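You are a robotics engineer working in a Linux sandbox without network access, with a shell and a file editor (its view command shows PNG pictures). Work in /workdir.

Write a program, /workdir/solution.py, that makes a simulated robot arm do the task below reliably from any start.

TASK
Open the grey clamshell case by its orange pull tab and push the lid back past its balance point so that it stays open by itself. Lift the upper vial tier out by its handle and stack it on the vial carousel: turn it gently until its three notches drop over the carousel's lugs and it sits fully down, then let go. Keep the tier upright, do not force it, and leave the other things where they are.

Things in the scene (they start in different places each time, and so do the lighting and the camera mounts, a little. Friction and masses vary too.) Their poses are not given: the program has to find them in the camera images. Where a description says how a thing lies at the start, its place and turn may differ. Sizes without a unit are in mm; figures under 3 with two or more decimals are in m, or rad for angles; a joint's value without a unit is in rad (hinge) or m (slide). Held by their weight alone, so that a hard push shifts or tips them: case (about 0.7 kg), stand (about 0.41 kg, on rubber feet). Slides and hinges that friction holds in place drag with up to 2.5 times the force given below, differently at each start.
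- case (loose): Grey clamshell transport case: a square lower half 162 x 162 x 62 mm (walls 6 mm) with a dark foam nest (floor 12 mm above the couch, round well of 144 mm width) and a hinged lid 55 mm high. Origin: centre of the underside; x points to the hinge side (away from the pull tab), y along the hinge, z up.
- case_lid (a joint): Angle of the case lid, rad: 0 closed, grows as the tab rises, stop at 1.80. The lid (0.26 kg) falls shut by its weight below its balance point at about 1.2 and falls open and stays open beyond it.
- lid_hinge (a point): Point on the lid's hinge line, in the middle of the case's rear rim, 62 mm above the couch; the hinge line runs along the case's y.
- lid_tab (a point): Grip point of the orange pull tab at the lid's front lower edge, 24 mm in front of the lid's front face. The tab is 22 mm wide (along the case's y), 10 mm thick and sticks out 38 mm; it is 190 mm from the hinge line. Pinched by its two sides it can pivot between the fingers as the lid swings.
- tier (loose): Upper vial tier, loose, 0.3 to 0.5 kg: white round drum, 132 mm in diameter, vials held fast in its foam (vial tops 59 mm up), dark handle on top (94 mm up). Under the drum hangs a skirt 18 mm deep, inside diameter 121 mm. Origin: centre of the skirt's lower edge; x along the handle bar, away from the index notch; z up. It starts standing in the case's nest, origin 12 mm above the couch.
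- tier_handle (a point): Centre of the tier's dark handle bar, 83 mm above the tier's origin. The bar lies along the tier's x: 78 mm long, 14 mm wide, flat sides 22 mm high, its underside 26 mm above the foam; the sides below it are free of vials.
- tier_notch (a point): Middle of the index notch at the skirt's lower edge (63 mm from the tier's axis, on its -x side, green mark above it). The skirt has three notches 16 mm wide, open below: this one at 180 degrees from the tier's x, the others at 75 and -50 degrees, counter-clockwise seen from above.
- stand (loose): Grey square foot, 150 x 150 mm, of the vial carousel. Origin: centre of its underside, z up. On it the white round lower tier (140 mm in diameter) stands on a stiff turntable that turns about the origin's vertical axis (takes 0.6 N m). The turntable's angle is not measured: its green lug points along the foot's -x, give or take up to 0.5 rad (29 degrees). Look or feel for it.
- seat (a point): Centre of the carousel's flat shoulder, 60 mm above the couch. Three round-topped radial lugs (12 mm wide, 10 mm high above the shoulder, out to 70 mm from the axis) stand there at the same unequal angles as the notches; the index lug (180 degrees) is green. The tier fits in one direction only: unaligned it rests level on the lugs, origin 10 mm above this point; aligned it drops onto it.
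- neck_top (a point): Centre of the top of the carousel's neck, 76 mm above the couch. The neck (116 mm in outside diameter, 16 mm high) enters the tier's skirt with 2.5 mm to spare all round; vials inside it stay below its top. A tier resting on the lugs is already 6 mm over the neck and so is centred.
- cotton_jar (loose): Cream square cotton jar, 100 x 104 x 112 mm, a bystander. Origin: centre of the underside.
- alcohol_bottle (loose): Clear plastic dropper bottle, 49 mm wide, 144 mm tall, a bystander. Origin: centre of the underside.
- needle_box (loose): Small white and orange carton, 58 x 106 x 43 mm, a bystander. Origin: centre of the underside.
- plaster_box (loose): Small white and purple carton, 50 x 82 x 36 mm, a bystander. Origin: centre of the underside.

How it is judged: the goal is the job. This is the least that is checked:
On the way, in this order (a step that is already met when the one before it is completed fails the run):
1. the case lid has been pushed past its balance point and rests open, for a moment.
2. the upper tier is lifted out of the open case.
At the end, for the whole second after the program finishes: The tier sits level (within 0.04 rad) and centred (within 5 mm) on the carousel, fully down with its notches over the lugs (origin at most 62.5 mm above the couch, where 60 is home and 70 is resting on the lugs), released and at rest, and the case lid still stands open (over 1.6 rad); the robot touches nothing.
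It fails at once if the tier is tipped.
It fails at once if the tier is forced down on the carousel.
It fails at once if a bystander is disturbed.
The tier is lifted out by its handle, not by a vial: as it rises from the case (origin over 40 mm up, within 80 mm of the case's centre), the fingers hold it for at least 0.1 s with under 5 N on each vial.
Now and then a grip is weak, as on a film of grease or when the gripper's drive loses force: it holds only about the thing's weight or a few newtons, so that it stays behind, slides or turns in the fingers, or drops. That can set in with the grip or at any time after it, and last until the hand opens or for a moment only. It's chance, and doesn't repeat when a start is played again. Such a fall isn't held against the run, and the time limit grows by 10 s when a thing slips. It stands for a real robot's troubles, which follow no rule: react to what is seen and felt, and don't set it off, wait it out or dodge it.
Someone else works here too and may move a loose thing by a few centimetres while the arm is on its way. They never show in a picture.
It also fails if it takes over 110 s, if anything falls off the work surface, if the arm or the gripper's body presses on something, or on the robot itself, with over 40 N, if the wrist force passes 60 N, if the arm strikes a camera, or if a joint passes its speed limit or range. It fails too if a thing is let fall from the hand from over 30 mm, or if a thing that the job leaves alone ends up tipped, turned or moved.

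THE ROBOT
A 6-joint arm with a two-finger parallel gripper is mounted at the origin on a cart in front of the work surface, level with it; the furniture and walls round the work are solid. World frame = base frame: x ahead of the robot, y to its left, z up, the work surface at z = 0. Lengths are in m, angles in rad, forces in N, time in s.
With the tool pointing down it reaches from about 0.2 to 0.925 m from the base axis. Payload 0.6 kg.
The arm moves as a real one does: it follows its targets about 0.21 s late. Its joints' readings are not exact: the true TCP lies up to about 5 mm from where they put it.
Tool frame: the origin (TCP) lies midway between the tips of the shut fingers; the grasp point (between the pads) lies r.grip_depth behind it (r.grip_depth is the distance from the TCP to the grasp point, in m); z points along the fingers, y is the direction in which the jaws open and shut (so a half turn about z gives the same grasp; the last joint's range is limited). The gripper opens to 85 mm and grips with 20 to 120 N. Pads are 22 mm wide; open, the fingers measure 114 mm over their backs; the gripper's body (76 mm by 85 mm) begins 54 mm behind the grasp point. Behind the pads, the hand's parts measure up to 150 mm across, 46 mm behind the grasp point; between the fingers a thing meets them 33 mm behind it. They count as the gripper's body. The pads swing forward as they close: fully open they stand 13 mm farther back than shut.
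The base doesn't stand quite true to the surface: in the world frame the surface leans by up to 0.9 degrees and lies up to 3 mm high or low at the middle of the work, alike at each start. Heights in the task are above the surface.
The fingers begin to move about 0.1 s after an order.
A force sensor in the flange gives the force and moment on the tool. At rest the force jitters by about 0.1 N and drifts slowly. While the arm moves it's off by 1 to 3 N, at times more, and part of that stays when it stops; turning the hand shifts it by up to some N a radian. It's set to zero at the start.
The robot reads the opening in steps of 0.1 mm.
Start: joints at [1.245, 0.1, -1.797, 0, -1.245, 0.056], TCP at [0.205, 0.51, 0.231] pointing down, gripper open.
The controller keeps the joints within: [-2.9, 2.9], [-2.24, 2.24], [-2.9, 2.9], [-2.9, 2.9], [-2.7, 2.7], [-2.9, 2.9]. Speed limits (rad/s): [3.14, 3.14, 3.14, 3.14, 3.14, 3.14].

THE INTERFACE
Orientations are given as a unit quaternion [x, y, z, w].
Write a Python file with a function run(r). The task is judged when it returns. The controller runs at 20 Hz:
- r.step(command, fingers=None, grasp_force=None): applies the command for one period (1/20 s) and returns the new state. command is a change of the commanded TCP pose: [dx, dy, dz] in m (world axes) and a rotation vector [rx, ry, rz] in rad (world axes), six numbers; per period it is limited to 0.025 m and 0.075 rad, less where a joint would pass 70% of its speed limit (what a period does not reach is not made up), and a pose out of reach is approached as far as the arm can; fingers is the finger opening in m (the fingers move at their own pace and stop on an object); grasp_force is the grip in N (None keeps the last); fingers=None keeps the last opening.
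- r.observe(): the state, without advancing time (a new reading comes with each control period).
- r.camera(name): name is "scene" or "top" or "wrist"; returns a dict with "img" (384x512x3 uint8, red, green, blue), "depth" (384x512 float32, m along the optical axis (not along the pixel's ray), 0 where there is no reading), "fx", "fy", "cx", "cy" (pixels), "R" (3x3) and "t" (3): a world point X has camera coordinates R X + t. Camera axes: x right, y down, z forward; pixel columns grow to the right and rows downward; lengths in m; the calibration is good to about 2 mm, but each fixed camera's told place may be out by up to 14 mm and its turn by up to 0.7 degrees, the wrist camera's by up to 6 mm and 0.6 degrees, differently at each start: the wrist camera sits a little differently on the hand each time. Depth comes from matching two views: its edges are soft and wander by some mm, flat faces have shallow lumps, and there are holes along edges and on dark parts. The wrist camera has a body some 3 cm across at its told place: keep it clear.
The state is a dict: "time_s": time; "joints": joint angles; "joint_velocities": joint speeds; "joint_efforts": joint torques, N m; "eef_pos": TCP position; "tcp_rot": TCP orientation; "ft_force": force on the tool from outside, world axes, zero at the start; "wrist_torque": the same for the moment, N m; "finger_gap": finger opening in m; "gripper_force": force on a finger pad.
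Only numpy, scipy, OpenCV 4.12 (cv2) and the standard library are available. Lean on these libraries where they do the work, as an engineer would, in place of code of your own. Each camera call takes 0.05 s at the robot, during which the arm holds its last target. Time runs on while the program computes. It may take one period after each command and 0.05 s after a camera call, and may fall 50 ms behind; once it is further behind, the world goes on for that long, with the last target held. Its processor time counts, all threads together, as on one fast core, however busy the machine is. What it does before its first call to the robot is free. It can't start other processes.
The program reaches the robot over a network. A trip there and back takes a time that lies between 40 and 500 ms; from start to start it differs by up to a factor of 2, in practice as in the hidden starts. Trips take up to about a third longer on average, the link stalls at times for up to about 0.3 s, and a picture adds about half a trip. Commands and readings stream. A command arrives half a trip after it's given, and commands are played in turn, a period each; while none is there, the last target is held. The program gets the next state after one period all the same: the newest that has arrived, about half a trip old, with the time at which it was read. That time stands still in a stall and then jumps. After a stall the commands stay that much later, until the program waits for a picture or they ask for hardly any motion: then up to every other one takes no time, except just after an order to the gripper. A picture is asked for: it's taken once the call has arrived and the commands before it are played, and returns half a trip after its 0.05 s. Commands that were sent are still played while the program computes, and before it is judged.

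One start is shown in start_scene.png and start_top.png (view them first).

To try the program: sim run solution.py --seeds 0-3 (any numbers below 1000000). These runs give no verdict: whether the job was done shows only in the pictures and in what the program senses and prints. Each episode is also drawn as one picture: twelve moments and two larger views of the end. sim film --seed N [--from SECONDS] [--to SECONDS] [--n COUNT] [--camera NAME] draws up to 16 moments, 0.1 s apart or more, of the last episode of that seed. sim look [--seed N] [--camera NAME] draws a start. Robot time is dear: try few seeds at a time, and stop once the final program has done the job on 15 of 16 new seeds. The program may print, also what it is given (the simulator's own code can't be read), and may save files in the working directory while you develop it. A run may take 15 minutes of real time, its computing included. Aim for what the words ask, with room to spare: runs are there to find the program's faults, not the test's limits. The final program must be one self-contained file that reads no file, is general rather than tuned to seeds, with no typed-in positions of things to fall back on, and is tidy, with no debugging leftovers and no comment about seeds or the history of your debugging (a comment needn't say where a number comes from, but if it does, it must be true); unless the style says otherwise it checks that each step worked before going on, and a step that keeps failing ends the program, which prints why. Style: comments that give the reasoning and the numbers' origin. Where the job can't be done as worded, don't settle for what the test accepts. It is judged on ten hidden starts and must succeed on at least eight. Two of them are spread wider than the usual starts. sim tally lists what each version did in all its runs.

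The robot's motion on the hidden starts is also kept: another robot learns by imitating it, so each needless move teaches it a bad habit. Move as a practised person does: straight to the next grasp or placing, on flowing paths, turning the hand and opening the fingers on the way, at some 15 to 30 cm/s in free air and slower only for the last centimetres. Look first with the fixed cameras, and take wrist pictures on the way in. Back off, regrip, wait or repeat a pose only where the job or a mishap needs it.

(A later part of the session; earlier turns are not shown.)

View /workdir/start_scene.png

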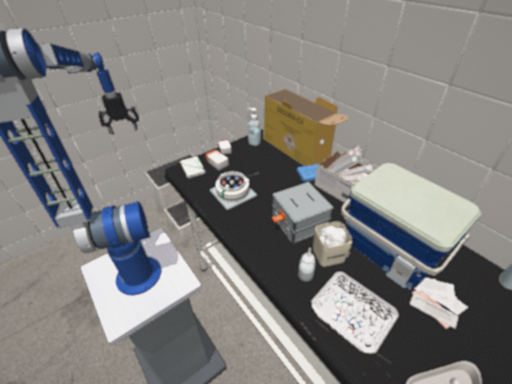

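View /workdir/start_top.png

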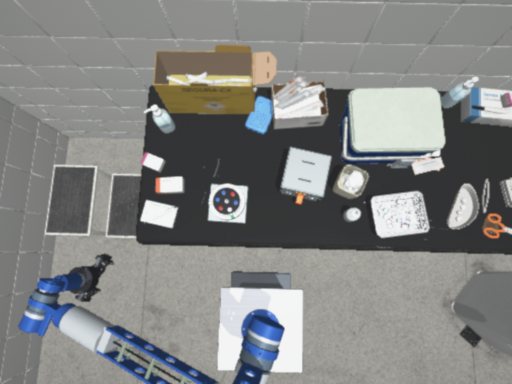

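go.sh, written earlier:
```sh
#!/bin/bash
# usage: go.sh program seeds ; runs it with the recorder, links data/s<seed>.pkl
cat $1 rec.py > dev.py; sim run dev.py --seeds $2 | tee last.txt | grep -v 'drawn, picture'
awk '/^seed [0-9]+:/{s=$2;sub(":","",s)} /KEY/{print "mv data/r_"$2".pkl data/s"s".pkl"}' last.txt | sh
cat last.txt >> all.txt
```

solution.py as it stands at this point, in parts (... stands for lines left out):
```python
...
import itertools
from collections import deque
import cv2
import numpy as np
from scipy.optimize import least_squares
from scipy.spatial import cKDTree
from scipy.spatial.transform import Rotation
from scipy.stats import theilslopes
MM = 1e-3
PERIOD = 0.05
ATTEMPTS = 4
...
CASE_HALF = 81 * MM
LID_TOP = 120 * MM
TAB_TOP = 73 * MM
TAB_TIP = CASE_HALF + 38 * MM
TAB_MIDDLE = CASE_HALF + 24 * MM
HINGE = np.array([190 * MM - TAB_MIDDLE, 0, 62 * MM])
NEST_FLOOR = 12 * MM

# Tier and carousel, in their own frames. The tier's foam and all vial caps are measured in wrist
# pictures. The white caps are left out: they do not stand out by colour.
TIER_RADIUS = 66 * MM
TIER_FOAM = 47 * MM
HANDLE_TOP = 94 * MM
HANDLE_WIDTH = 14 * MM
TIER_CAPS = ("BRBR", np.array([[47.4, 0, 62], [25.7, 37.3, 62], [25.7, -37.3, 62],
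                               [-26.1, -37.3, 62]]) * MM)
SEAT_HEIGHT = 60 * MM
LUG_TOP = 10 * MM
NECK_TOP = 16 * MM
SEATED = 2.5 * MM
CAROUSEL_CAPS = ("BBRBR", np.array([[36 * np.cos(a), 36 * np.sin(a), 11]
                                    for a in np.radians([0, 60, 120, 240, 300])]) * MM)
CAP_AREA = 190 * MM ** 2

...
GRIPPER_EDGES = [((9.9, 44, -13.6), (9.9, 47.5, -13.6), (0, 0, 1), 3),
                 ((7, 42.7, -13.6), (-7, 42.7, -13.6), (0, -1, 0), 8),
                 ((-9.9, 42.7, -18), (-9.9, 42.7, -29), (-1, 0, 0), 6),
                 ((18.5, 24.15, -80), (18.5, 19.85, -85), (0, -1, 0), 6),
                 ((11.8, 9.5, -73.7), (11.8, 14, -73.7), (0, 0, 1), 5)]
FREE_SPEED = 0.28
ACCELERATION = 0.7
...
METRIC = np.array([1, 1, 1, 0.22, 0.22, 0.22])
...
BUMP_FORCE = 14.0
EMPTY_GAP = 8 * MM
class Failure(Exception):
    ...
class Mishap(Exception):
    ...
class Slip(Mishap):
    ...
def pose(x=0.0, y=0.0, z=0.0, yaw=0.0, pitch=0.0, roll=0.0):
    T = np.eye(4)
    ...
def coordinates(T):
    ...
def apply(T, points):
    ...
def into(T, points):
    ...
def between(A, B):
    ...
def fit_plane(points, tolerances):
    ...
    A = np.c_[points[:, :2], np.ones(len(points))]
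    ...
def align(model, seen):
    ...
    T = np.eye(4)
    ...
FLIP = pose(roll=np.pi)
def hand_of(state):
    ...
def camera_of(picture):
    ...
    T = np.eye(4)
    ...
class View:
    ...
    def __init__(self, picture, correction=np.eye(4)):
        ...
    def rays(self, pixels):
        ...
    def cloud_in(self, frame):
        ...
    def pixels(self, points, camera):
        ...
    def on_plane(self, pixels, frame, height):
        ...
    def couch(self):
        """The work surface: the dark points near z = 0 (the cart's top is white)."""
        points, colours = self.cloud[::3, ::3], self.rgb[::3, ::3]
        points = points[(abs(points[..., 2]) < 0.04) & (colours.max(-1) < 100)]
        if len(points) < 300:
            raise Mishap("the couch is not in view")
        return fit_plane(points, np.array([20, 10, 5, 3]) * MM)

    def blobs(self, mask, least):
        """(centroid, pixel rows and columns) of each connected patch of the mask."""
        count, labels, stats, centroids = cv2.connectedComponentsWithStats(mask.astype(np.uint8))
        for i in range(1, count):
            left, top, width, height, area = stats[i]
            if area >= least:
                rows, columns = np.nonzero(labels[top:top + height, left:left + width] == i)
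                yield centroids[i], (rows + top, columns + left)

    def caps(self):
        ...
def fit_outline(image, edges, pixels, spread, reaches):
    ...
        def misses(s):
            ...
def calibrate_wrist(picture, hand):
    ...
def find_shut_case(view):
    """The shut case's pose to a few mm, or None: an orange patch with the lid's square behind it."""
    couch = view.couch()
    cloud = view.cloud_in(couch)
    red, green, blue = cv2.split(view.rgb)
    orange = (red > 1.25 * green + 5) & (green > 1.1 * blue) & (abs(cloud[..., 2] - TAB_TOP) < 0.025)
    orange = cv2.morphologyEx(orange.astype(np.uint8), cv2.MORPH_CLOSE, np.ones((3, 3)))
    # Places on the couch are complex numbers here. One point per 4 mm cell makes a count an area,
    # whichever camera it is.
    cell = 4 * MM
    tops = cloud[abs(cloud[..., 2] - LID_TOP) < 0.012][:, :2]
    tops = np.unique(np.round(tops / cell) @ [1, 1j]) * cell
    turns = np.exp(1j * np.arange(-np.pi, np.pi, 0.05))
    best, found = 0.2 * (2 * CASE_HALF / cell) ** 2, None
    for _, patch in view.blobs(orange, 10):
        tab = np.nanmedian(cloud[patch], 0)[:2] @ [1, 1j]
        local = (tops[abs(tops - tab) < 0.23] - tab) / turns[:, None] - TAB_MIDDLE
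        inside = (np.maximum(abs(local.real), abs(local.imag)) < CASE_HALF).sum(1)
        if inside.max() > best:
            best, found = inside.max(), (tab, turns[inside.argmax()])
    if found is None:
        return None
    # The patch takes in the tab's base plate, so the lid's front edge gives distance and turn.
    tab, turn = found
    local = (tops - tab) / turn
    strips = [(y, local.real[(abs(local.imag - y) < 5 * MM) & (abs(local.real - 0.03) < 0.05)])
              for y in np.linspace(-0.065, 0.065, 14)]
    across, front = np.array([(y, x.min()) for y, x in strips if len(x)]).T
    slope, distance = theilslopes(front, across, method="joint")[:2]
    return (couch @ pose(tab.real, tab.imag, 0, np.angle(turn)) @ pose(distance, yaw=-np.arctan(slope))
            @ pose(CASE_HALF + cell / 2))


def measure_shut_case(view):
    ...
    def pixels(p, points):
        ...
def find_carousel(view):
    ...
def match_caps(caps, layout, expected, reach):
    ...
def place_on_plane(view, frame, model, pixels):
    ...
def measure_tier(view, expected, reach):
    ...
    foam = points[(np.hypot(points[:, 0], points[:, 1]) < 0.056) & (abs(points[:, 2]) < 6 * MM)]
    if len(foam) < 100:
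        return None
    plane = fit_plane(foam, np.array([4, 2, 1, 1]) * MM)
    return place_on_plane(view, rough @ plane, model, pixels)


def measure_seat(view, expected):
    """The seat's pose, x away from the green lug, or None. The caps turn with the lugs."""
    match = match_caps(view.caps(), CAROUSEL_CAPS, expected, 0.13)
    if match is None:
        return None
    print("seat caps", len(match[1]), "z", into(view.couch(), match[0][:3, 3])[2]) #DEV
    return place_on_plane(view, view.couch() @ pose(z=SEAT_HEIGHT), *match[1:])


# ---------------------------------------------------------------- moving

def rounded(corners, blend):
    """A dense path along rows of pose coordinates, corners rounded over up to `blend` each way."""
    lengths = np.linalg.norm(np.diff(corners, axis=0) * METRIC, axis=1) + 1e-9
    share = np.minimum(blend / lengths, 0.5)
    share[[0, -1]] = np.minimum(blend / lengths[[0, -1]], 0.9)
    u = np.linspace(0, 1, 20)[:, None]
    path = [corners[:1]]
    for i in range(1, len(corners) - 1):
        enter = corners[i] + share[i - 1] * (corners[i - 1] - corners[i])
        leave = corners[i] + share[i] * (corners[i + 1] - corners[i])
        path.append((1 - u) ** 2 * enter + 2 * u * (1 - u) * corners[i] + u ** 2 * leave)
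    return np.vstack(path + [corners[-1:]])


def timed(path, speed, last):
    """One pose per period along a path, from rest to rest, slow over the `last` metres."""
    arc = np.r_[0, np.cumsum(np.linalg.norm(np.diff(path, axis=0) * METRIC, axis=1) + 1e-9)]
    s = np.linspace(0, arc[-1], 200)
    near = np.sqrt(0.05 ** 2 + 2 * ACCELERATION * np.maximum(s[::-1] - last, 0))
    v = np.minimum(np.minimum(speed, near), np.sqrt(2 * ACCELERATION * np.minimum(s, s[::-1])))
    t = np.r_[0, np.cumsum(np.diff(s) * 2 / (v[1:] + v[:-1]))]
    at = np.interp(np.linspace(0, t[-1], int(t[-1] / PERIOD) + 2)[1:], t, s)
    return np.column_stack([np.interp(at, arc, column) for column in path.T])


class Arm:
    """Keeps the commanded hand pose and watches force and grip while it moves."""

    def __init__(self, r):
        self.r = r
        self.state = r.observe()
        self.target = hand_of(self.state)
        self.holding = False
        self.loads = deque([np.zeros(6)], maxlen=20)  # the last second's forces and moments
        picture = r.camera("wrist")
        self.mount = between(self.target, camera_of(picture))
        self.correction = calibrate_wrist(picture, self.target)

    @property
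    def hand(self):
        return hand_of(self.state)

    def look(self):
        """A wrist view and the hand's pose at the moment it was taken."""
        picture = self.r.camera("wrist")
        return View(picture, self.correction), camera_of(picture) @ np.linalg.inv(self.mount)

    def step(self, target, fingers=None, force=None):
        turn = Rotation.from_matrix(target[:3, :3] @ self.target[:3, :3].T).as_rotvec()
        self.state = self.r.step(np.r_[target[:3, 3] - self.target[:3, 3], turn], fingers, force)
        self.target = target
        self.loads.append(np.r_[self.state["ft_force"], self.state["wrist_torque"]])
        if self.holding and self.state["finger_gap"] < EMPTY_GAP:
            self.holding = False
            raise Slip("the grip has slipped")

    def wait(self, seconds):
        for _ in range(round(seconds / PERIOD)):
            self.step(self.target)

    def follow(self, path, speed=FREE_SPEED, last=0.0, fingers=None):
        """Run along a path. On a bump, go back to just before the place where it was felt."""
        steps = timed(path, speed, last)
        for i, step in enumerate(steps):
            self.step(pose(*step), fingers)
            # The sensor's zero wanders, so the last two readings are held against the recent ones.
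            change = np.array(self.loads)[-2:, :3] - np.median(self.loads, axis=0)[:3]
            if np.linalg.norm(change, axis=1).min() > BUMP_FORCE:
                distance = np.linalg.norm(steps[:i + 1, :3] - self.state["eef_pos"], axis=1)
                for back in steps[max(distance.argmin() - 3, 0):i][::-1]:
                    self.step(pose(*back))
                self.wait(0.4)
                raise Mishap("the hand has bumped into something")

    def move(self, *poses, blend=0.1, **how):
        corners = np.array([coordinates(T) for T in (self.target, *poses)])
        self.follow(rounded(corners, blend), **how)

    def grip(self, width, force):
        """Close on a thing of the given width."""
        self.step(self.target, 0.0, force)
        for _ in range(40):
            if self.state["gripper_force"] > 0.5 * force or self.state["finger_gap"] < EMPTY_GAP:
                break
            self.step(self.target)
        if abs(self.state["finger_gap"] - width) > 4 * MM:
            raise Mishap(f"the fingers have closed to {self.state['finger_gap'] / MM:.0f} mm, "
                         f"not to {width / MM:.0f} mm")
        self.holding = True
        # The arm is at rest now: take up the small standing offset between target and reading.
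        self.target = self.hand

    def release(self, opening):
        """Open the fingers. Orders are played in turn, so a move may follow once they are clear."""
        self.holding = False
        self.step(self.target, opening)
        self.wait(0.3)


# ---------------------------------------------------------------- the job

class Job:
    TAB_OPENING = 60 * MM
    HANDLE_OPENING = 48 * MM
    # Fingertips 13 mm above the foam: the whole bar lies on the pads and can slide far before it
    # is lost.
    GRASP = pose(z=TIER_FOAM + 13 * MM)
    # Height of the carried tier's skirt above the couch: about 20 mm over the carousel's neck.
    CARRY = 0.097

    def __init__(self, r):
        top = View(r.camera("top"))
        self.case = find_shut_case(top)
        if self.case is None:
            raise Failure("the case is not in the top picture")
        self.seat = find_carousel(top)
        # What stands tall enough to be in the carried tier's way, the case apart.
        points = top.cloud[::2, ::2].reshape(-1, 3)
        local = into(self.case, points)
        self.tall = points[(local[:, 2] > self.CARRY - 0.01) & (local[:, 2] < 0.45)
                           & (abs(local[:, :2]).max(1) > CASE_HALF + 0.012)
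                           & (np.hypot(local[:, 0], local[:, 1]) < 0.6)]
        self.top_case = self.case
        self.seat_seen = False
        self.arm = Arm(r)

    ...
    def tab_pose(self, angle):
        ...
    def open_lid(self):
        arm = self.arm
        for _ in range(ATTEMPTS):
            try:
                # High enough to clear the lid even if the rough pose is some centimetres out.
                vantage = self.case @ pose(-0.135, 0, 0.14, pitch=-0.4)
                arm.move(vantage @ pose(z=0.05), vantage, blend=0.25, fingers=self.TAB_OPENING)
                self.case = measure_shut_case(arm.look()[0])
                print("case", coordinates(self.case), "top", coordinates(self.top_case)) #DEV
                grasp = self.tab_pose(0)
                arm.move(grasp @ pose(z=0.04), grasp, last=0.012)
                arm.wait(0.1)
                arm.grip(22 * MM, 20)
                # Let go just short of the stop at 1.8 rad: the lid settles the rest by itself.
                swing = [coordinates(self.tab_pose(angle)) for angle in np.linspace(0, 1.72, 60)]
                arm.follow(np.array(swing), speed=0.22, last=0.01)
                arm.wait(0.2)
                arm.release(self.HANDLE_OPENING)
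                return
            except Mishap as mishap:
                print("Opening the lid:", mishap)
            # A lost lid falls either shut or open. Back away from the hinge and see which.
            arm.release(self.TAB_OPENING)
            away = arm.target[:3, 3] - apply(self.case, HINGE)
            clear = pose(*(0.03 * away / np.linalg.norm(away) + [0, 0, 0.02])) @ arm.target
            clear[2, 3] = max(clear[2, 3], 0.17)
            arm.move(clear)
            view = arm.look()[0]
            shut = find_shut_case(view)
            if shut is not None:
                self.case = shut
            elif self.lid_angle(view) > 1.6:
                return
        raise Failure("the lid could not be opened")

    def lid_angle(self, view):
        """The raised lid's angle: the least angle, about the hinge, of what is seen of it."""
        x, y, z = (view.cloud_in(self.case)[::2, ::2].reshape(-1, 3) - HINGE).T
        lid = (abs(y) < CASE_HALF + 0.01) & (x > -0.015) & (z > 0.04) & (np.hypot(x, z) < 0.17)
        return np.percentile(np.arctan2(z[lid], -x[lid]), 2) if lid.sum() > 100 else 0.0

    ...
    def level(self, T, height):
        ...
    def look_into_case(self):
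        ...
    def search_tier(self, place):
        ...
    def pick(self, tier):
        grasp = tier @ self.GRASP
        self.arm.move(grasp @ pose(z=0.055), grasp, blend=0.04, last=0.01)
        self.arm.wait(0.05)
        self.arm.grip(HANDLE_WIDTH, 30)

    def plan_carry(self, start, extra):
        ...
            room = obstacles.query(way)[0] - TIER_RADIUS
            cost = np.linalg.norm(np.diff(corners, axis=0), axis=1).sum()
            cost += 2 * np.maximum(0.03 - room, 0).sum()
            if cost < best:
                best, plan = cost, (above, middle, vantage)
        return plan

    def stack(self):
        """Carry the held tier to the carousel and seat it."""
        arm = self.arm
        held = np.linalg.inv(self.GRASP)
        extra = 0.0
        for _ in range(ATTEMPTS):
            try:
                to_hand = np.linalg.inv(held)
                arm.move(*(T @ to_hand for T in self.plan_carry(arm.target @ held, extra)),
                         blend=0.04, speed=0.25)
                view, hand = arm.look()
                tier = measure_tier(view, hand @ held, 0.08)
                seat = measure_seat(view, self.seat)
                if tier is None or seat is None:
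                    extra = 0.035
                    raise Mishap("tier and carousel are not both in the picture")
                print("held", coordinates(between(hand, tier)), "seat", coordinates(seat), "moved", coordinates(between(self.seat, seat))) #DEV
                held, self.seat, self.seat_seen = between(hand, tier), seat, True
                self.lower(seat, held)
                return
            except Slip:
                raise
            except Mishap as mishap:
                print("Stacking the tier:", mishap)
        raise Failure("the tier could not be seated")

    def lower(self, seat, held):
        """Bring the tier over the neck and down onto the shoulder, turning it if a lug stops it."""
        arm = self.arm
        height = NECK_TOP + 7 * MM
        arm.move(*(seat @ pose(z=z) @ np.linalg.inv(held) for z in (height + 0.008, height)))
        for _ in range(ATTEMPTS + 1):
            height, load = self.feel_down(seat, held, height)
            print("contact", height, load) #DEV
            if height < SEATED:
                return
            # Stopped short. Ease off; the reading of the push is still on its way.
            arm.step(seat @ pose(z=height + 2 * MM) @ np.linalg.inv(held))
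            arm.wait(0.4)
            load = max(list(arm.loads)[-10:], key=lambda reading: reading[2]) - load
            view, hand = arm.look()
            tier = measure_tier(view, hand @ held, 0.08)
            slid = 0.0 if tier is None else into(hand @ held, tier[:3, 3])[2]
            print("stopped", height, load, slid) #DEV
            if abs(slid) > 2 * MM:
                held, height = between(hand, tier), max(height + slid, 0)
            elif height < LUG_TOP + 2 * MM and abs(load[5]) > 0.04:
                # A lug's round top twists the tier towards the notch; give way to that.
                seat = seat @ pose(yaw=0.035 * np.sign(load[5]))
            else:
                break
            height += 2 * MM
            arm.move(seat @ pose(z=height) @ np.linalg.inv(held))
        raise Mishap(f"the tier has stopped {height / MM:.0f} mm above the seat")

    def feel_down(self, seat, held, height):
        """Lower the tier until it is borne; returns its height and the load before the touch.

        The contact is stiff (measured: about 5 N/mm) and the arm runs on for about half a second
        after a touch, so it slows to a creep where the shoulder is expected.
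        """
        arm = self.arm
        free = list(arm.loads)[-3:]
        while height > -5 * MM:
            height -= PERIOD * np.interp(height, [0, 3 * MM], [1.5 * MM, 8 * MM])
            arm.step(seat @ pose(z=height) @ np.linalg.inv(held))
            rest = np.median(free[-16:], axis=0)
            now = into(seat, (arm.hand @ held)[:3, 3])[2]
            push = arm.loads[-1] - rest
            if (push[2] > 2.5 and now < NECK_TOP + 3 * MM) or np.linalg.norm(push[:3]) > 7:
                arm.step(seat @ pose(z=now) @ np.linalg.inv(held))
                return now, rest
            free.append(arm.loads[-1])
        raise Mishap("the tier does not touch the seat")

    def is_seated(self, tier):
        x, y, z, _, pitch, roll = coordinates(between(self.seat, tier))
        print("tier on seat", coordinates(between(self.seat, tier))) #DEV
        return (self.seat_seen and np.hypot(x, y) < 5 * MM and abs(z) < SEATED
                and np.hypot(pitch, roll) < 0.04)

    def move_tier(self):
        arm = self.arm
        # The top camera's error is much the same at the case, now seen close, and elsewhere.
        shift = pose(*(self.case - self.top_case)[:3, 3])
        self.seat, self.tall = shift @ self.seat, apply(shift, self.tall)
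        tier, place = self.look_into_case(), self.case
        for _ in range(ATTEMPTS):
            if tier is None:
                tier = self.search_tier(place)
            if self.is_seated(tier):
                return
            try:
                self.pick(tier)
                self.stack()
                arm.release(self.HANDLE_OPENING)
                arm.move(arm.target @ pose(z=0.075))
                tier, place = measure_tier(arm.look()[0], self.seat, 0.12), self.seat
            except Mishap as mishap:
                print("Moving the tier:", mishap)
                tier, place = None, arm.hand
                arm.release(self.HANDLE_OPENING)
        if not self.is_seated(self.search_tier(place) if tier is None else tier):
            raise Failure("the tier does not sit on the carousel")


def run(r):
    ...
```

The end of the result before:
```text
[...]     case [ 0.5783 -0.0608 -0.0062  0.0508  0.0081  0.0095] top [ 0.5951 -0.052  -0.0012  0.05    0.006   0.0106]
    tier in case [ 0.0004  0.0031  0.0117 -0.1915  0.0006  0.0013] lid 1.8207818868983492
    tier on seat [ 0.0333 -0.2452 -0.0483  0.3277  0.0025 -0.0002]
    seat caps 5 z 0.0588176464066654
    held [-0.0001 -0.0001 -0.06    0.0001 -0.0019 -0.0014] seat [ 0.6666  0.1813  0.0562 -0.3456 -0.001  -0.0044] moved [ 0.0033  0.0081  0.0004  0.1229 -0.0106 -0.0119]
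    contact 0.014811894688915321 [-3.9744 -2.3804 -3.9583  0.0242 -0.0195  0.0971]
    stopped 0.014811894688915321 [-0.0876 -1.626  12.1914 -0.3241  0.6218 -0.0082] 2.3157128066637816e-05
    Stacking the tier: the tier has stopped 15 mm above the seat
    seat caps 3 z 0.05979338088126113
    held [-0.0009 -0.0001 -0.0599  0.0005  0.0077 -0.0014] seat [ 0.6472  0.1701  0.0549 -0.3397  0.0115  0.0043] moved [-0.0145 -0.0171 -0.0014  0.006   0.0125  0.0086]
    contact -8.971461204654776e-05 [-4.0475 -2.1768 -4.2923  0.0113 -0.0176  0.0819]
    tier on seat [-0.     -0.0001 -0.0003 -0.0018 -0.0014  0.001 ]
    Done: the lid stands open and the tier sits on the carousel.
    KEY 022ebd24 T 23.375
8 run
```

```bash
cd /workdir; python3 - <<'E'
from solution import *
import pickle
np.set_printoptions(precision=4,suppress=True,linewidth=170)
A=[]
for k,t,st in ((2,12.3,(.5627,0)),(8,12.8,(.5836,-.0702)),(9,13.1,(.6666,.1813)),(3,4.7,(.576,.21))):
    pics,log=pickle.load(open(f'data/s{k}.pkl','rb'))
    s=min(log,key=lambda s:abs(s['time_s']-t)); d=s['eef_pos']-[*st,0]; print(k,d,np.linalg.norm(d),np.linalg.norm(d[:2]),[round(p['s']['time_s'],2) for p in pics])
    if k!=3: A.append(np.hstack([pics[i]['img'][...,::-1] for i in (4,5,6,7)]))
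cv2.imwrite('a.png',np.vstack(A))
E
```

View /workdir/a.png

```text
2 [-0.0612  0.0812  0.1544] 0.18488515937045094 0.1016662184027363 [0.27, 0.75, 3.37, 9.21, 12.47, 15.76, 17.06, 23.81]
8 [-0.0548  0.0861  0.1513] 0.18250089198878008 0.10204994720503358 [0.26, 0.72, 3.6, 9.39, 12.85, 15.83, 17.01, 22.93]
9 [-0.0929 -0.057   0.1524] 0.18740865545231683 0.10900653122773789 [0.27, 0.68, 3.95, 9.62, 13.08, 16.32, 17.54, 23.38]
3 [-0.0913 -0.2748  0.0796] 0.3003614557921359 0.2896156214203433 [0.21, 0.52, 3.83, 9.48, 12.85, 19.07]
```

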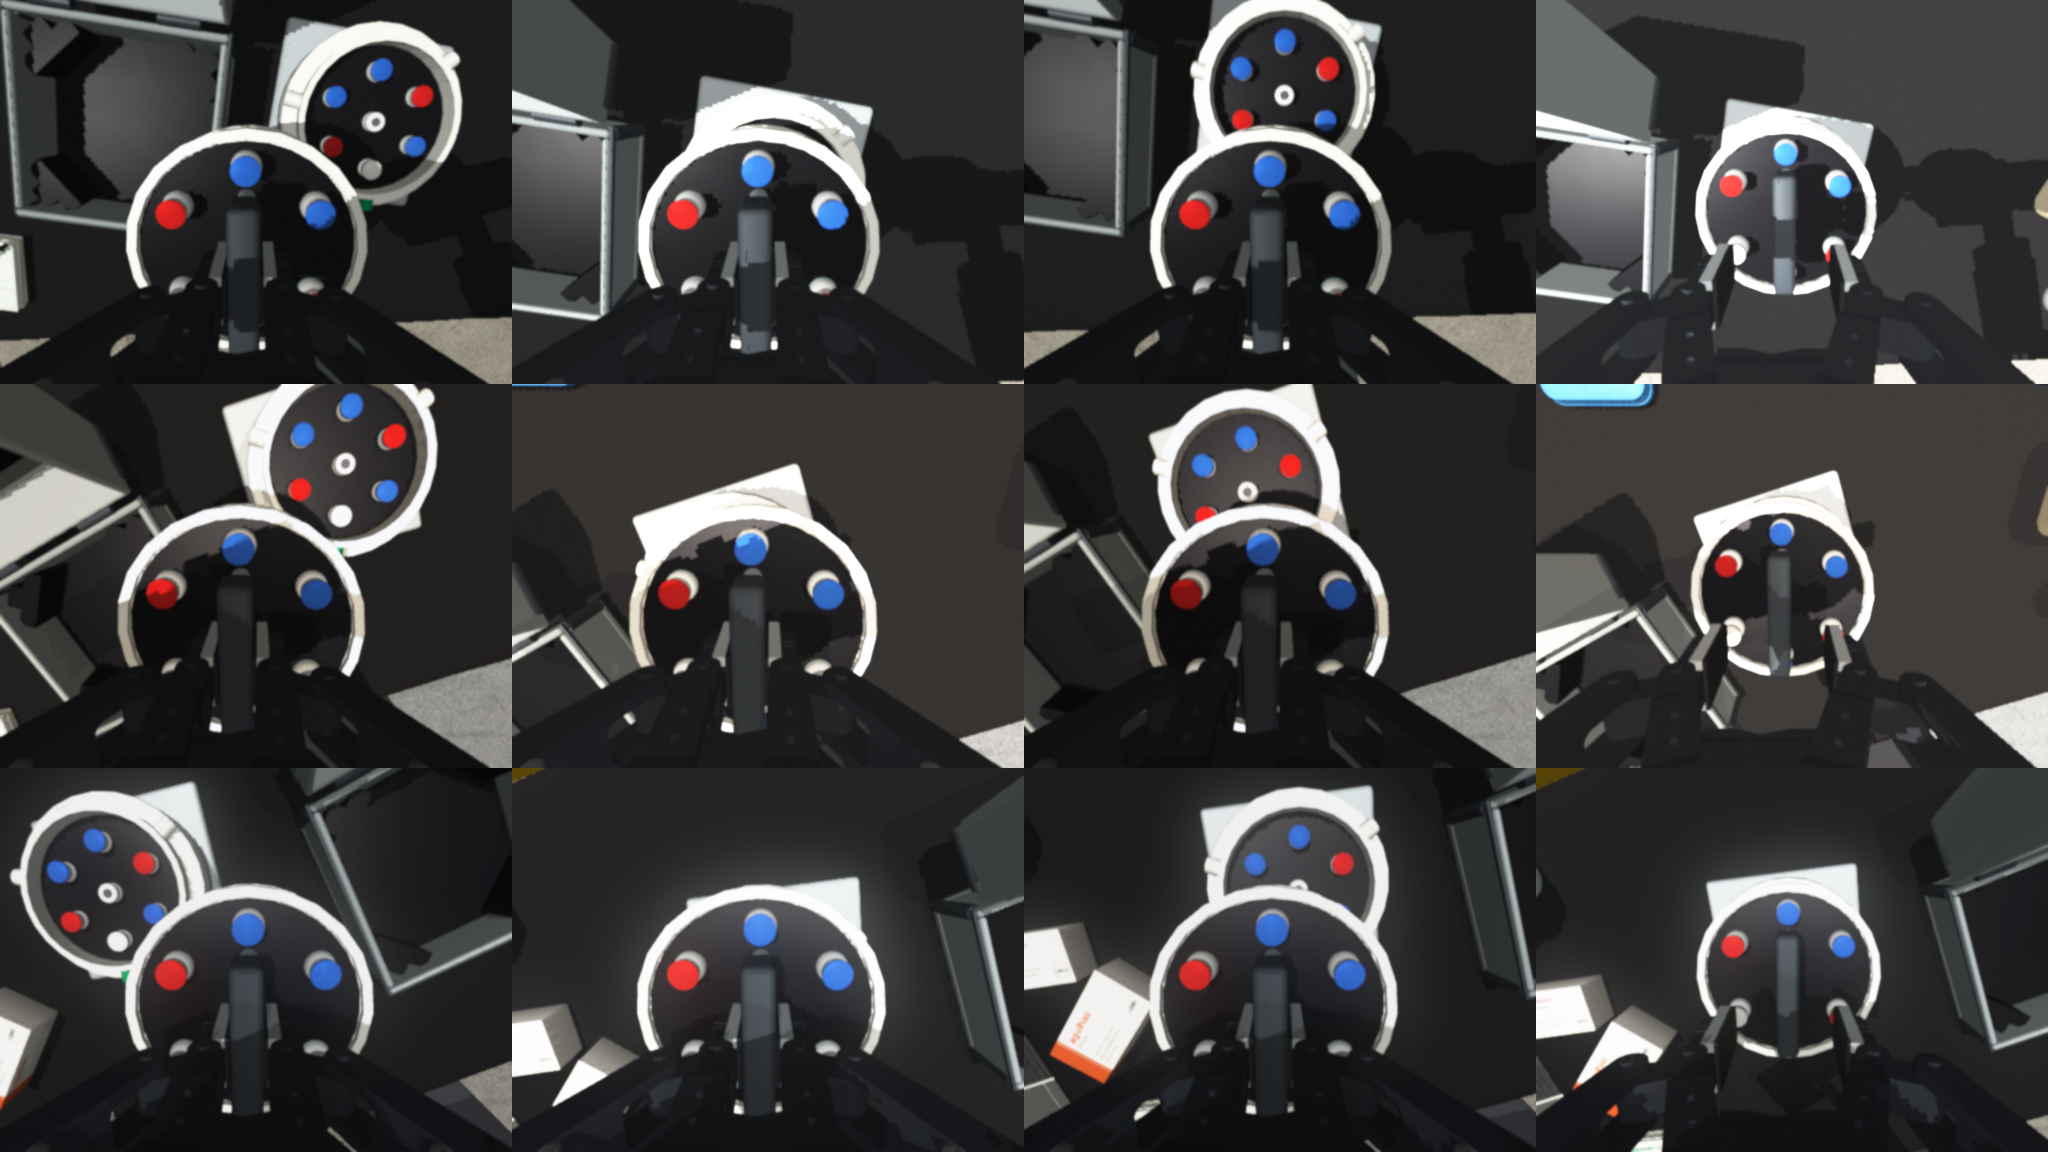

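```bash
cd /workdir; python3 - <<'E'
s=open('solution.py').read()
a=s.index("def measure_seat"); b=s.index("# ---------------------------------------------------------------- moving")
s=s[:a]+'''def measure_seat(view, expected):
    """The seat's pose, x away from the green lug, or None. The caps turn with the lugs."""
    match = match_caps(view.caps(), CAROUSEL_CAPS, expected, 0.13)
    if match is None:
        return None
    # Little of the couch shows past the tier: enough for its height, not for its lean.
    points = view.cloud_in(expected)[::3, ::3].reshape(-1, 3) + [0, 0, SEAT_HEIGHT]
    heights = points[(np.hypot(points[:, 0], points[:, 1]) < 0.2) & (abs(points[:, 2]) < 5 * MM), 2]
    rise = np.median(heights) if len(heights) else 0.0
    print("seat caps", len(match[1]), "z", into(expected, match[0][:3, 3])[2], rise) #DEV
    return place_on_plane(view, expected @ pose(z=rise), *match[1:])


def measure_foot(view, seat):
    """The seat's pose placed anew by the stand's square foot, or None if too little of it shows.

    With the tier straight above, only the foot's far edge and corners are in sight.
    """
    top = seat @ pose(z=FOOT_TOP - SEAT_HEIGHT)
    heights = np.ascontiguousarray(view.cloud_in(top)[..., 2])

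    def height_at(frame, points):
        pixels = view.pixels(apply(frame, points.reshape(-1, 3)), view.camera).astype(np.float32)
        return cv2.remap(heights, pixels.reshape(*points.shape[:2], 2), None, cv2.INTER_NEAREST,
                         borderValue=np.nan)

    # Roughly: the square, within 50 mm, that covers most of the foot and least of the couch.
    cell, side = 2 * MM, round(2 * FOOT_HALF / (2 * MM))
    grid = np.dstack([*np.mgrid[-90:91, -90:91] * cell, np.zeros((181, 181))])
    seen = height_at(top, grid)
    votes = (abs(seen) < FOOT_TOP / 2).astype(np.float32) - (seen < -FOOT_TOP / 2)
    best, foot = 0, None
    for degrees in range(-45, 45, 2):
        turned = cv2.warpAffine(votes, cv2.getRotationMatrix2D((90, 90), -degrees, 1), votes.shape)
        score = cv2.boxFilter(turned, -1, (side, side))[65:116, 65:116]
        if score.max() > best:
            offset = (np.array(np.unravel_index(score.argmax(), score.shape)) - 25) * cell
            best, foot = score.max(), top @ pose(yaw=np.radians(degrees)) @ pose(*offset)
    if foot is None:
        return None

    # Exactly: the stretches of its outline that have the foot inside and nothing in front.
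    edges, counts = [], np.zeros(2)
    for quarter in range(4):
        turn = pose(yaw=quarter * np.pi / 2)
        out, along = turn[:3, 0], turn[:3, 1]
        points = FOOT_HALF * out + np.linspace(-0.069, 0.069, 47)[:, None] * along
        inside, outside = height_at(foot, np.array([points - 5 * MM * out, points + 5 * MM * out]))
        points = points[(abs(inside) < FOOT_TOP / 2) & ~(outside > -FOOT_TOP / 2)]
        edges += [(point, point + 0.01 * along, -out, 1) for point in points]
        counts[quarter % 2] += len(points)
    if counts.min() < 3:
        return None
    p, matched = fit_outline(
        view.rgb[..., 1], edges,
        lambda p, points: view.pixels(apply(foot @ pose(p[0], p[1], 0, p[2]), points), view.camera),
        np.array([5 * MM, 5 * MM, 0.05]), (5, 2))
    print("foot", counts, p, matched) #DEV
    if matched < 0.7:
        return None
    return seat @ pose(*into(seat, apply(foot, [p[0], p[1], 0]))[:2])


'''+s[b:]
s=s.replace("SEAT_HEIGHT = 60 * MM\n","FOOT_HALF = 75 * MM\nFOOT_TOP = 8 * MM\nSEAT_HEIGHT = 60 * MM\n")
open('solution.py','w').write(s)
E
python3 - <<'E'
from solution import *
import pickle,time
np.set_printoptions(precision=4,suppress=True,linewidth=170)
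for k in range(10):
    pics,log=pickle.load(open(f'data/s{k}.pkl','rb'))
    m=calibrate_wrist(pics[1],hand_of(pics[1]['s'])); case=measure_shut_case(View(pics[2],m))
    top=find_carousel(View(pics[0])); x,y,_,yaw,_,_=coordinates(between(case,top)); ex=case@pose(x,y,.06,yaw)
    s0=measure_seat(View(pics[4],m),ex)
    s1=measure_seat(View(pics[-2],m),ex)
    v=View(pics[-1],m); P=v.cloud_in(s1).reshape(-1,3); rr=np.hypot(P[:,0],P[:,1]); h=P[(rr<.095)&(rr>.078)&(P[:,2]>-.0575)&(P[:,2]<-.045),2]+.06
    t=time.process_time(); f=measure_foot(v,s1); t=time.process_time()-t; T=measure_tier(v,s1,.1)
    print('==',k,'footh',np.median(h),'foot',None if f is None else coordinates(between(s1,f))[:2]*1e3,'tier',coordinates(between(s1,T))*1e3,t)
    if len(pics)>6:
        f=measure_foot(View(pics[5],m),s0); print('   == hover',None if f is None else coordinates(between(s1,f))[:2]*1e3)
E
```

```text
mount [-3.3332 -3.4698  2.1617  4.6966  7.847   4.002 ] 1.0
case fit [ -1.9139  -0.2347 -12.0557   0.2007  -0.8666] 1.0
seat caps 5 z -0.0008384213593006886 -0.0008716513961553596
seat caps 5 z -0.0008384213593006886 -0.0008716513961553596
foot [42. 22.] [ 0.0001  0.0007 -0.019 ] 1.0
== 0 footh 0.010083828 foot [0.1488 0.7202] tier [ 0.338   0.7007 -0.5717 -1.4933 -0.4683  1.4551] 0.03347244299999996
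mount [ 3.1668 -2.7804  1.6439  4.6768  3.8551  0.1768] 1.0
case fit [-0.5556  0.6809 -1.5817  0.0052 -0.8276] 1.0
seat caps 5 z 0.0015406072959374916 0.0012121810019016244
seat caps 5 z 0.0015406072959374916 0.0012121810019016244
foot [32. 18.] [ 0.0002  0.0006 -0.0105] 1.0
== 1 footh 0.010809127 foot [-0.2383 -1.398 ] tier [ 0.2992  0.3312  0.3459 -1.6754  0.9869  0.447 ] 0.07627785900000017
mount [-1.1161 -3.846  -0.5389 -5.3977 -2.7214  5.7214] 1.0
case fit [ 0.0805 -0.0021  8.7842 -0.2408 -1.6289] 1.0
seat caps 5 z -0.0014004606521397685 -0.001249479651451113
seat caps 5 z -0.001568749876766888 -0.0013778904080390952
foot [38. 24.] [ 0.0006  0.0002 -0.0104] 1.0
== 2 footh 0.009882202 foot [0.6323 0.1219] tier [-0.2424 -0.0698 -1.0092 -1.7386  0.5959  1.8448] 0.06481688499999994
foot [27. 21.] [ 0.0013  0.0014 -0.0155] 0.9791666666666666
   == hover [-0.1464  0.1264]
mount [-1.3965 -0.3302  3.8161  1.5491  5.3303  3.5462] 1.0
case fit [-2.2875  3.1616 27.968  -0.4847 -1.5108] 1.0
seat caps 5 z -0.00035282668715672447 3.25752794742562e-05
seat caps 5 z -0.00035282668715672447 3.25752794742562e-05
foot [35. 23.] [-0.0001 -0.0003  0.0017] 0.9827586206896551
== 3 footh 0.010465682 foot [-0.0779 -0.2745] tier [-0.2307  0.1967 -0.6757 -0.509  -1.5298 -0.7512] 0.065013977
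mount [-0.5466  1.8709 -2.779   5.0489  0.9529 -1.1579] 1.0
case fit [ -0.9081  -1.8799 -11.2701  -0.5489  -0.8688] 0.9333333333333333
seat caps 4 z 0.00014867700364851083 -7.742695510387643e-05
seat caps 4 z 0.00014867700364851083 -7.742695510387643e-05
foot [33. 18.] [-0.0002  0.0004  0.0085] 1.0
== 4 footh 0.0105364695 foot [-0.0701  0.4622] tier [-0.6376 -0.1748 -0.0874  1.0096 -1.5219 -0.9624] 0.0797410580000002
mount [-2.2638  4.0705  0.1691 -4.3971  1.2774 -1.591 ] 1.0
case fit [-1.3814 -0.8018 11.5957 -0.3308 -0.8921] 1.0
seat caps 4 z -0.00014779610489840271 3.9590001106259987e-05
seat caps 4 z -0.00014779610489840271 3.9590001106259987e-05
foot [27. 19.] [ 0.0002  0.0009 -0.0013] 1.0
== 5 footh 0.01051987 foot [-0.3264 -1.0236] tier [-0.2277  0.0917 -0.0297 -0.9703 -2.194  -0.4541] 0.07973222100000044
mount [-2.6417 -1.4235  5.438   3.3024  3.1443  2.0179] 1.0
case fit [-1.5648  0.0621  3.3903 -0.3211 -1.4068] 1.0
seat caps 4 z -0.0011639420499240322 -0.0006321282684803031
seat caps 4 z -0.0011639420499240322 -0.0006321282684803031
foot [32. 21.] [ 0.0001 -0.0003 -0.0068] 1.0
== 6 footh 0.010138314 foot [-0.0511 -0.3167] tier [-0.5579 -0.1914 -0.6903  0.5933 -0.4964  1.9563] 0.08027122100000028
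mount [ 1.6785 -0.5375  2.5816  5.8496 -2.0997  2.1614] 1.0
case fit [-1.1212 -0.1488  2.5162 -0.059  -0.8358] 1.0
seat caps 5 z -1.4963953234137488e-05 0.0005030608177185036
seat caps 5 z -1.4963953234137488e-05 0.0005030608177185036
foot [32. 16.] [ 0.0003 -0.0013  0.0048] 1.0
== 7 footh 0.01067476 foot [ 0.3712 -1.2769] tier [-0.4792 -0.1758  0.1471  2.3336  0.3344 -1.0693] 0.07856780899999993
mount [ 1.6438 -1.4805  2.2081 -6.402  -2.118   5.7919] 1.0
case fit [-1.2854  1.9482 10.656   0.1265 -0.5955] 1.0
seat caps 5 z -0.0012790817067581302 -0.0012485427409410499
seat caps 3 z -0.0013599647896628732 -0.0016140402853488944
foot [37. 20.] [ 0.0004 -0.0008  0.0127] 1.0
== 8 footh 0.009847488 foot [ 0.5768 -0.6699] tier [-0.0315 -0.3688 -0.339  -0.4045  1.6897 -0.1161] 0.07927793699999963
foot [30. 19.] [ 0.0011 -0.0013  0.0103] 1.0
   == hover [-0.1654 -0.4988]
mount [-2.7263 -1.3987  3.0823  0.2771 -0.8362 -3.2992] 1.0
case fit [-0.8009  0.0931  4.9623  0.1956 -1.0309] 1.0
seat caps 5 z -0.0003130857488205592 -0.0005100542306900047
seat caps 3 z -0.0006759117925872253 -0.0005391915887594245
foot [34. 22.] [ 0.0002  0.0001 -0.0012] 1.0
== 9 footh 0.010225415 foot [0.1713 0.1102] tier [-0.0438 -0.0843 -0.1993 -1.9112 -0.9905 -0.6122] 0.07649536999999995
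foot [16. 12.] [-0.0005  0.0002  0.0046] 1.0
   == hover [-0.0114  0.1284]
```

```bash
cd /workdir; python3 - <<'E'
s=open('solution.py').read()
s=s.replace("FOOT_TOP = 8 * MM","FOOT_TOP = 10 * MM")
s=s.replace("""The tier's foam and all vial caps are measured in wrist
# pictures. The white""","""The tier's foam, the foot's top and all vial caps are
# measured in wrist pictures. The white""")
a=s.index("    def stack(self):"); b=s.index("        for _ in range(ATTEMPTS + 1):")
s=s[:a]+'''    def stack(self):
        """Carry the held tier to the carousel and seat it."""
        arm = self.arm
        self.held = np.linalg.inv(self.GRASP)
        extra = 0.0
        for _ in range(ATTEMPTS):
            try:
                plan = self.plan_carry(arm.target @ self.held, extra)
                arm.move(*map(self.hand_for, plan), blend=0.04, speed=0.25)
                seat = measure_seat(self.look_at_held(), self.seat)
                if seat is None:
                    extra = 0.035
                    raise Mishap("the carousel's caps are not in the picture")
                print("held", coordinates(self.held), "seat", coordinates(seat), "moved", coordinates(between(self.seat, seat))) #DEV
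                self.seat = seat
                self.hover()
                self.lower()
                return
            except Slip:
                raise
            except Mishap as mishap:
                print("Stacking the tier:", mishap)
        raise Failure("the tier could not be seated")

    def hand_for(self, tier):
        return tier @ np.linalg.inv(self.held)

    def over_seat(self, height):
        return self.hand_for(self.seat @ pose(z=height))

    def look_at_held(self):
        """Take a picture and note how the tier sits in the fingers now."""
        view, hand = self.arm.look()
        tier = measure_tier(view, hand @ self.held, 0.08)
        if tier is not None:
            self.held = between(hand, tier)
        return view

    def hover(self):
        """Bring the tier just above the neck and make sure that the carousel is still there."""
        self.arm.move(self.over_seat(self.HOVER + 0.008), self.over_seat(self.HOVER))
        seat = measure_foot(self.look_at_held(), self.seat)
        if seat is None:
            raise Mishap("the carousel is no longer under the tier")
        print("foot shift", into(self.seat, seat[:3, 3])) #DEV
        # The caps place the seat better than the foot does, unless it has been moved since.
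        if np.linalg.norm(into(self.seat, seat[:3, 3])) > 2 * MM:
            self.seat = seat
            self.arm.move(self.over_seat(self.HOVER))
            self.arm.wait(0.2)

    def lower(self):
        """Feel the tier down onto the shoulder, turning it if a lug stops it."""
        arm = self.arm
        height = self.HOVER
'''+s[b:]
a=s.index("            height, load = self.feel_down"); b=s.index("        raise Mishap(f\"the tier has stopped")
s=s[:a]+'''            height, rest = self.feel_down(height)
            print("contact", height) #DEV
            if height < SEATED:
                return
            # Stopped short. Ease off; the reading of the push is still on its way.
            arm.step(self.over_seat(height + 2 * MM))
            arm.wait(0.4)
            twist = (max(list(arm.loads)[-10:], key=lambda load: load[2]) - rest)[5]
            before = self.held[2, 3]
            self.look_at_held()
            slid = self.held[2, 3] - before
            print("stopped", height, twist, slid) #DEV
            if abs(slid) > 2 * MM:
                height = max(height + slid, 0)
            elif height < LUG_TOP + 2 * MM and abs(twist) > 0.04:
                # A lug's round top twists the tier towards the notch; give way to that.
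                self.seat = self.seat @ pose(yaw=0.035 * np.sign(twist))
            else:
                break
            height += 2 * MM
            arm.move(self.over_seat(height))
'''+s[b:]
s=s.replace("def feel_down(self, seat, held, height)","def feel_down(self, height)")
s=s.replace("arm.step(seat @ pose(z=height) @ np.linalg.inv(held))","arm.step(self.over_seat(height))").replace("arm.step(seat @ pose(z=now) @ np.linalg.inv(held))","arm.step(self.over_seat(now))")
s=s.replace("now = into(seat, (arm.hand @ held)[:3, 3])[2]","now = between(self.seat, arm.hand @ self.held)[2, 3]")
s=s.replace("    CARRY = 0.097\n","    CARRY = 0.097\n    HOVER = NECK_TOP + 7 * MM\n")
s=s.replace("        self.seat_seen = False\n","        self.held = None  # the tier's pose in the hand's frame\n")
s=s.replace('''        return (self.seat_seen and np.hypot(x, y) < 5 * MM and abs(z) < SEATED
                and np.hypot(pitch, roll) < 0.04)''','''        return np.hypot(x, y) < 5 * MM and abs(z) < SEATED and np.hypot(pitch, roll) < 0.04''')
s=s.replace("self.seat, self.tall = shift @ self.seat, apply(shift, self.tall)","self.seat, self.tall = self.level(shift @ self.seat, SEAT_HEIGHT), apply(shift, self.tall)")
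# tab check
s=s.replace('''    def grip(self, width, force):
        """Close on a thing of the given width."""
        self.step(self.target, 0.0, force)
        for _ in range(40):
            if self.state["gripper_force"] > 0.5 * force or''','''    def close(self, force):
        self.step(self.target, 0.0, force)

    def await_grip(self, width):
        """Wait until the closing fingers press on something, which must have the given width."""
        for _ in range(40):
            if self.state["gripper_force"] > 10 or''')
s=s.replace('''                arm.wait(0.1)
                arm.grip(22 * MM, 20)
''','''                # The least grip, so that the tab pivots easily.
                arm.close(20)
                self.check_tab(arm.look()[0])
                arm.await_grip(22 * MM)
''')
s=s.replace('''        self.arm.grip(HANDLE_WIDTH, 30)''','''        self.arm.close(30)
        self.arm.await_grip(HANDLE_WIDTH)''')
s=s.replace("TAB_OPENING = 60 * MM","TAB_OPENING = 85 * MM")
s=s.replace('''    def lid_angle(self''','''    def check_tab(self, view):
        """The swing needs the hinge where it was seen: the tab must not have moved since."""
        cloud = view.cloud_in(self.case)
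        tab = cloud[view.orange() & (abs(cloud[..., 2] - TAB_TOP) < 4 * MM)]
        print("tab", np.percentile(tab[:, 0], 2) + TAB_TIP, np.median(tab[:, 1])) #DEV
        if len(tab) < 50 or np.hypot(np.percentile(tab[:, 0], 2) + TAB_TIP, np.median(tab[:, 1])) > 7 * MM:
            raise Mishap("the case has moved")

    def lid_angle(self''')
s=s.replace('''    red, green, blue = cv2.split(view.rgb)
    orange = (red > 1.25 * green + 5) & (green > 1.1 * blue) & (abs(cloud[..., 2] - TAB_TOP) < 0.025)
''','''    orange = view.orange() & (abs(cloud[..., 2] - TAB_TOP) < 0.025)
''')
s=s.replace('''    def blobs(self''','''    def orange(self):
        red, green, blue = cv2.split(self.rgb)
        return (red > 1.25 * green + 5) & (green > 1.1 * blue)

    def blobs(self''')
open('solution.py','w').write(s)
E
./go.sh solution.py 8-15 | grep -v -e mount -e "case fit"
```

```text
seed 8: ran (21.27 s, 0.05 s of it while the program computed)
  peaks (forces smoothed over 0.04 s; joint_speed as a share of its limit): {'wrist_N': 6.06, 'joint_speed': 0.3}; upsets: ['stand was moved 16 mm at 12.8 s']
  printed:
    case [ 0.5195  0.1497 -0.0039  0.1431  0.0044  0.0087] top [0.5239 0.1414 0.0039 0.1358 0.0068 0.0125]
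    tab 0.00035703927 -0.0008502478
    tier in case [ 0.0026  0.0003  0.0118 -0.2282  0.0016  0.001 ] lid 1.8281035617620274
    tier on seat [-0.1306  0.1795 -0.0482  0.3053  0.0016  0.001 ]
    seat caps 5 z -0.0012438944597334873 -0.001208445578813555
    held [-0.0005  0.0002 -0.06    0.001   0.0003 -0.0002] seat [ 0.5836 -0.0701  0.0528 -0.37    0.0081  0.0054] moved [ 0.0098 -0.0007 -0.0012  0.0203  0.      0.    ]
    foot [27. 20.] [ 0.0012 -0.0016  0.0106] 0.8936170212765957
    foot shift [ 0.0027  0.0159 -0.    ]
    contact -0.00041577562298306114
    tier on seat [-0.0003 -0.0002 -0.0007 -0.0007  0.0021  0.0001]
    Done: the lid stands open and the tier sits on the carousel.
    KEY 0140aaf1 T 19.875
seed 9: ran (21.49 s)
  peaks (forces smoothed over 0.04 s; joint_speed as a share of its limit): {'wrist_N': 7.58, 'joint_speed': 0.31}; upsets: ['stand was moved 22 mm at 13.1 s']
  printed:
    case [ 0.5783 -0.0608 -0.0062  0.0509  0.0084  0.0095] top [ 0.5951 -0.052  -0.0012  0.05    0.006   0.0106]
    tab 0.000111691654 0.00031470478
    tier in case [ 0.0012  0.0029  0.0118 -0.1914  0.0009  0.    ] lid 1.8275769482870505
    tier on seat [ 0.0342 -0.2449 -0.0482  0.3279  0.0009  0.    ]
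    seat caps 5 z -0.00026638223956356567 -0.0004779012501239799
    held [-0.0001 -0.     -0.06   -0.0001 -0.0014 -0.0008] seat [ 0.6667  0.182   0.0547 -0.3427  0.0114  0.0056] moved [ 0.0032  0.0089 -0.0005  0.1257  0.      0.    ]
    foot [31. 16.] [-0.      0.0011  0.0021] 0.9148936170212766
    foot shift [-0.0141 -0.0167 -0.    ]
    contact -7.331475952935401e-05
    tier on seat [-0.0002 -0.0002 -0.0002 -0.0003  0.0009 -0.0006]
    Done: the lid stands open and the tier sits on the carousel.
    KEY 022ebd24 T 20.0917
seed 10: ran (19.85 s, 0.05 s of it while the program computed)
  peaks (forces smoothed over 0.04 s; joint_speed as a share of its limit): {'wrist_N': 7.2, 'joint_speed': 0.31}
  printed:
    case [ 0.5666 -0.0103 -0.0054 -0.1254  0.0123  0.0071] top [ 0.5702  0.0014 -0.0032 -0.0741  0.0122  0.0205]
    tab 0.0014003366 0.00039657962
    tier in case [-0.0004 -0.0008  0.012   0.1141  0.0004  0.0001] lid 1.8077948218141167
    tier on seat [-0.0203 -0.2409 -0.048  -0.1633  0.0004  0.0001]
    seat caps 5 z -0.0002434091088411714 -6.0743242502214745e-05
    held [-0.0004  0.0002 -0.0602 -0.0023 -0.0009 -0.0005] seat [0.5579 0.2374 0.0568 0.1609 0.0098 0.0103] moved [ 0.0087  0.0066 -0.0001  0.0089 -0.     -0.    ]
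    foot [37. 20.] [ 0.0003  0.0009 -0.0054] 0.8596491228070176
    foot shift [-0.0001 -0.0012 -0.    ]
    contact -4.922809208469242e-05
    tier on seat [-0.0002  0.0001 -0.0001 -0.0004 -0.0002  0.0001]
    Done: the lid stands open and the tier sits on the carousel.
    KEY 01236781 T 18.475
seed 11: ran (19.74 s, 0.1 s of it while the program computed)
  peaks (forces smoothed over 0.04 s; joint_speed as a share of its limit): {'wrist_N': 6.19, 'joint_speed': 0.28}
  printed:
    case [ 0.5404  0.1444 -0.003  -0.2359  0.0116  0.0064] top [ 0.5297  0.1505 -0.0105 -0.196   0.019   0.0066]
    tab 0.00084333867 -0.00027538702
    tier in case [ 0.0016 -0.0005  0.0119  0.118  -0.0003  0.0011] lid 1.8116675783185578
    tier on seat [-0.1891  0.1787 -0.0481  0.3238 -0.0003  0.0011]
    seat caps 4 z -0.0018965590975595237 -0.0009423574060201667
    held [-0.      0.0001 -0.0604 -0.0002 -0.0005  0.0006] seat [ 0.645  -0.0967  0.0528 -0.409   0.0125  0.0043] moved [ 0.0063  0.0057 -0.0009  0.0326  0.      0.    ]
    foot [31. 23.] [ 0.0023 -0.0005 -0.0014] 0.8148148148148148
    foot shift [-0.      0.0016 -0.    ]
    contact -0.0006668021501451404
    tier on seat [-0.0008 -0.0002 -0.0006  0.0003  0.0017  0.0021]
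    Done: the lid stands open and the tier sits on the carousel.
    KEY 00ce0530 T 18.3667
seed 12: ran (20.22 s, 0.06 s of it while the program computed)
  peaks (forces smoothed over 0.04 s; joint_speed as a share of its limit): {'wrist_N': 6.92, 'joint_speed': 0.33}
  printed:
    case [ 0.5993 -0.0664 -0.0054 -0.1602  0.0109  0.0074] top [ 0.6044 -0.0496 -0.004  -0.1321  0.0051  0.017 ]
    tab 0.00011959672 0.003103192
    tier in case [ 0.0033 -0.0015  0.0114 -0.2741  0.0007  0.001 ] lid 1.8175063949196752
    tier on seat [ 0.0574 -0.2143 -0.0486  0.0722  0.0007  0.001 ]
    seat caps 4 z -0.000738805934336023 -0.0005250000953674339
    held [-0.0004  0.0001 -0.0604 -0.0006 -0.0005 -0.0007] seat [ 0.6629  0.1539  0.0555 -0.4345  0.0125  0.0042] moved [ 0.0018  0.0097 -0.0005  0.0721  0.      0.    ]
    foot [30. 21.] [-0.0003  0.0003  0.0145] 0.8431372549019608
    foot shift [-0.0003  0.0002 -0.    ]
    contact -0.0005539864635150937
    tier on seat [-0.0002  0.0001 -0.0005 -0.0002  0.0009 -0.    ]
    Done: the lid stands open and the tier sits on the carousel.
    KEY 009186c3 T 18.8583
seed 13: ran (20.93 s, 0.05 s of it while the program computed)
  peaks (forces smoothed over 0.04 s; joint_speed as a share of its limit): {'wrist_N': 6.85, 'joint_speed': 0.3}; upsets: ['stand was moved 32 mm at 10.4 s']
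  printed:
    case [ 0.5563 -0.0225 -0.0041 -0.1194  0.0105  0.0084] top [ 0.5718 -0.0109  0.0076 -0.1065  0.0014  0.0141]
    tab 0.0010197535 0.00028910086
    tier in case [ 0.0025 -0.0007  0.0115 -0.2916 -0.0002 -0.0006] lid 1.8016407911742056
    tier on seat [ 0.0289 -0.2483 -0.0485 -0.0409 -0.0002 -0.0006]
    seat caps 4 z -0.0006874280501439687 -0.0005870634317398093
    held [-0.0006  0.0001 -0.0606 -0.0013  0.0006 -0.0004] seat [ 0.614   0.1949  0.0568 -0.31    0.0119  0.0062] moved [ 0.0007 -0.0244 -0.0006  0.06    0.      0.    ]
    foot [38. 22.] [-0.0002  0.0005  0.0078] 0.8333333333333334
    foot shift [-0.0003  0.0005 -0.    ]
    contact -0.0006849419547193397
    tier on seat [ 0.      0.0001 -0.0006  0.002   0.0002  0.0001]
    Done: the lid stands open and the tier sits on the carousel.
    KEY 02cb5f29 T 19.55
seed 14: ran (21.2 s, 0.05 s of it while the program computed)
  peaks (forces smoothed over 0.04 s; joint_speed as a share of its limit): {'wrist_N': 6.42, 'joint_speed': 0.31}
  printed:
    case [ 0.6181 -0.1162 -0.0083  0.1778  0.0119  0.0109] top [ 0.6223 -0.1001 -0.0029  0.1663  0.007   0.0106]
    tab 0.0010148063 -0.00012815984
    tier in case [ 0.0012  0.0023  0.0126  0.107  -0.0027  0.0018] lid 1.8071400164191602
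    tier on seat [ 0.0623 -0.2711 -0.0474 -0.0461 -0.0027  0.0018]
    seat caps 4 z 0.000552883660434084 0.000317474305629728
    held [-0.      0.0001 -0.0598  0.0012  0.0018 -0.001 ] seat [0.4814 0.1249 0.0559 0.3462 0.0099 0.0127] moved [0.0091 0.0001 0.0003 0.0152 0.     0.    ]
    foot [35. 20.] [ 0.0005  0.0007 -0.0112] 1.0
    foot shift [ 0.0002 -0.0014 -0.    ]
    contact 0.0007888849897152647
    tier on seat [-0.0002  0.0001  0.     -0.0013 -0.0026  0.0005]
    Done: the lid stands open and the tier sits on the carousel.
    KEY 01be9cd2 T 19.7833
seed 15: ran (22.24 s, 0.06 s of it while the program computed)
  peaks (forces smoothed over 0.04 s; joint_speed as a share of its limit): {'wrist_N': 7.81, 'joint_speed': 0.31}
  printed:
    case [ 0.5217 -0.1899 -0.0067  0.0846  0.01    0.0094] top [ 0.5267 -0.1843 -0.0033  0.0601  0.0121  0.017 ]
    tab 0.0006178692 0.0009910004
    tier in case [-0.0019 -0.0004  0.0122 -0.1056  0.0013  0.0011] lid 1.7943425732864133
    tier on seat [ 0.1087 -0.3598 -0.0478  0.1897  0.0013  0.0011]
    seat caps 4 z 0.0005352550943019356 0.000709944814443586
    held [ 0.0005  0.0002 -0.0602 -0.0003  0.0003 -0.0007] seat [ 0.4981  0.1831  0.0575 -0.1966  0.0122  0.0062] moved [0.0085 0.0012 0.0007 0.0141 0.     0.    ]
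    foot [30. 21.] [ 0.0013  0.0033 -0.0187] 0.8431372549019608
    foot shift [ 0.0013 -0.0006  0.    ]
    contact -0.00010096165098032184
    tier on seat [-0.0005 -0.0001 -0.0002  0.0017  0.002   0.0003]
    Done: the lid stands open and the tier sits on the carousel.
    KEY 021e14de T 20.8333
8 run
```

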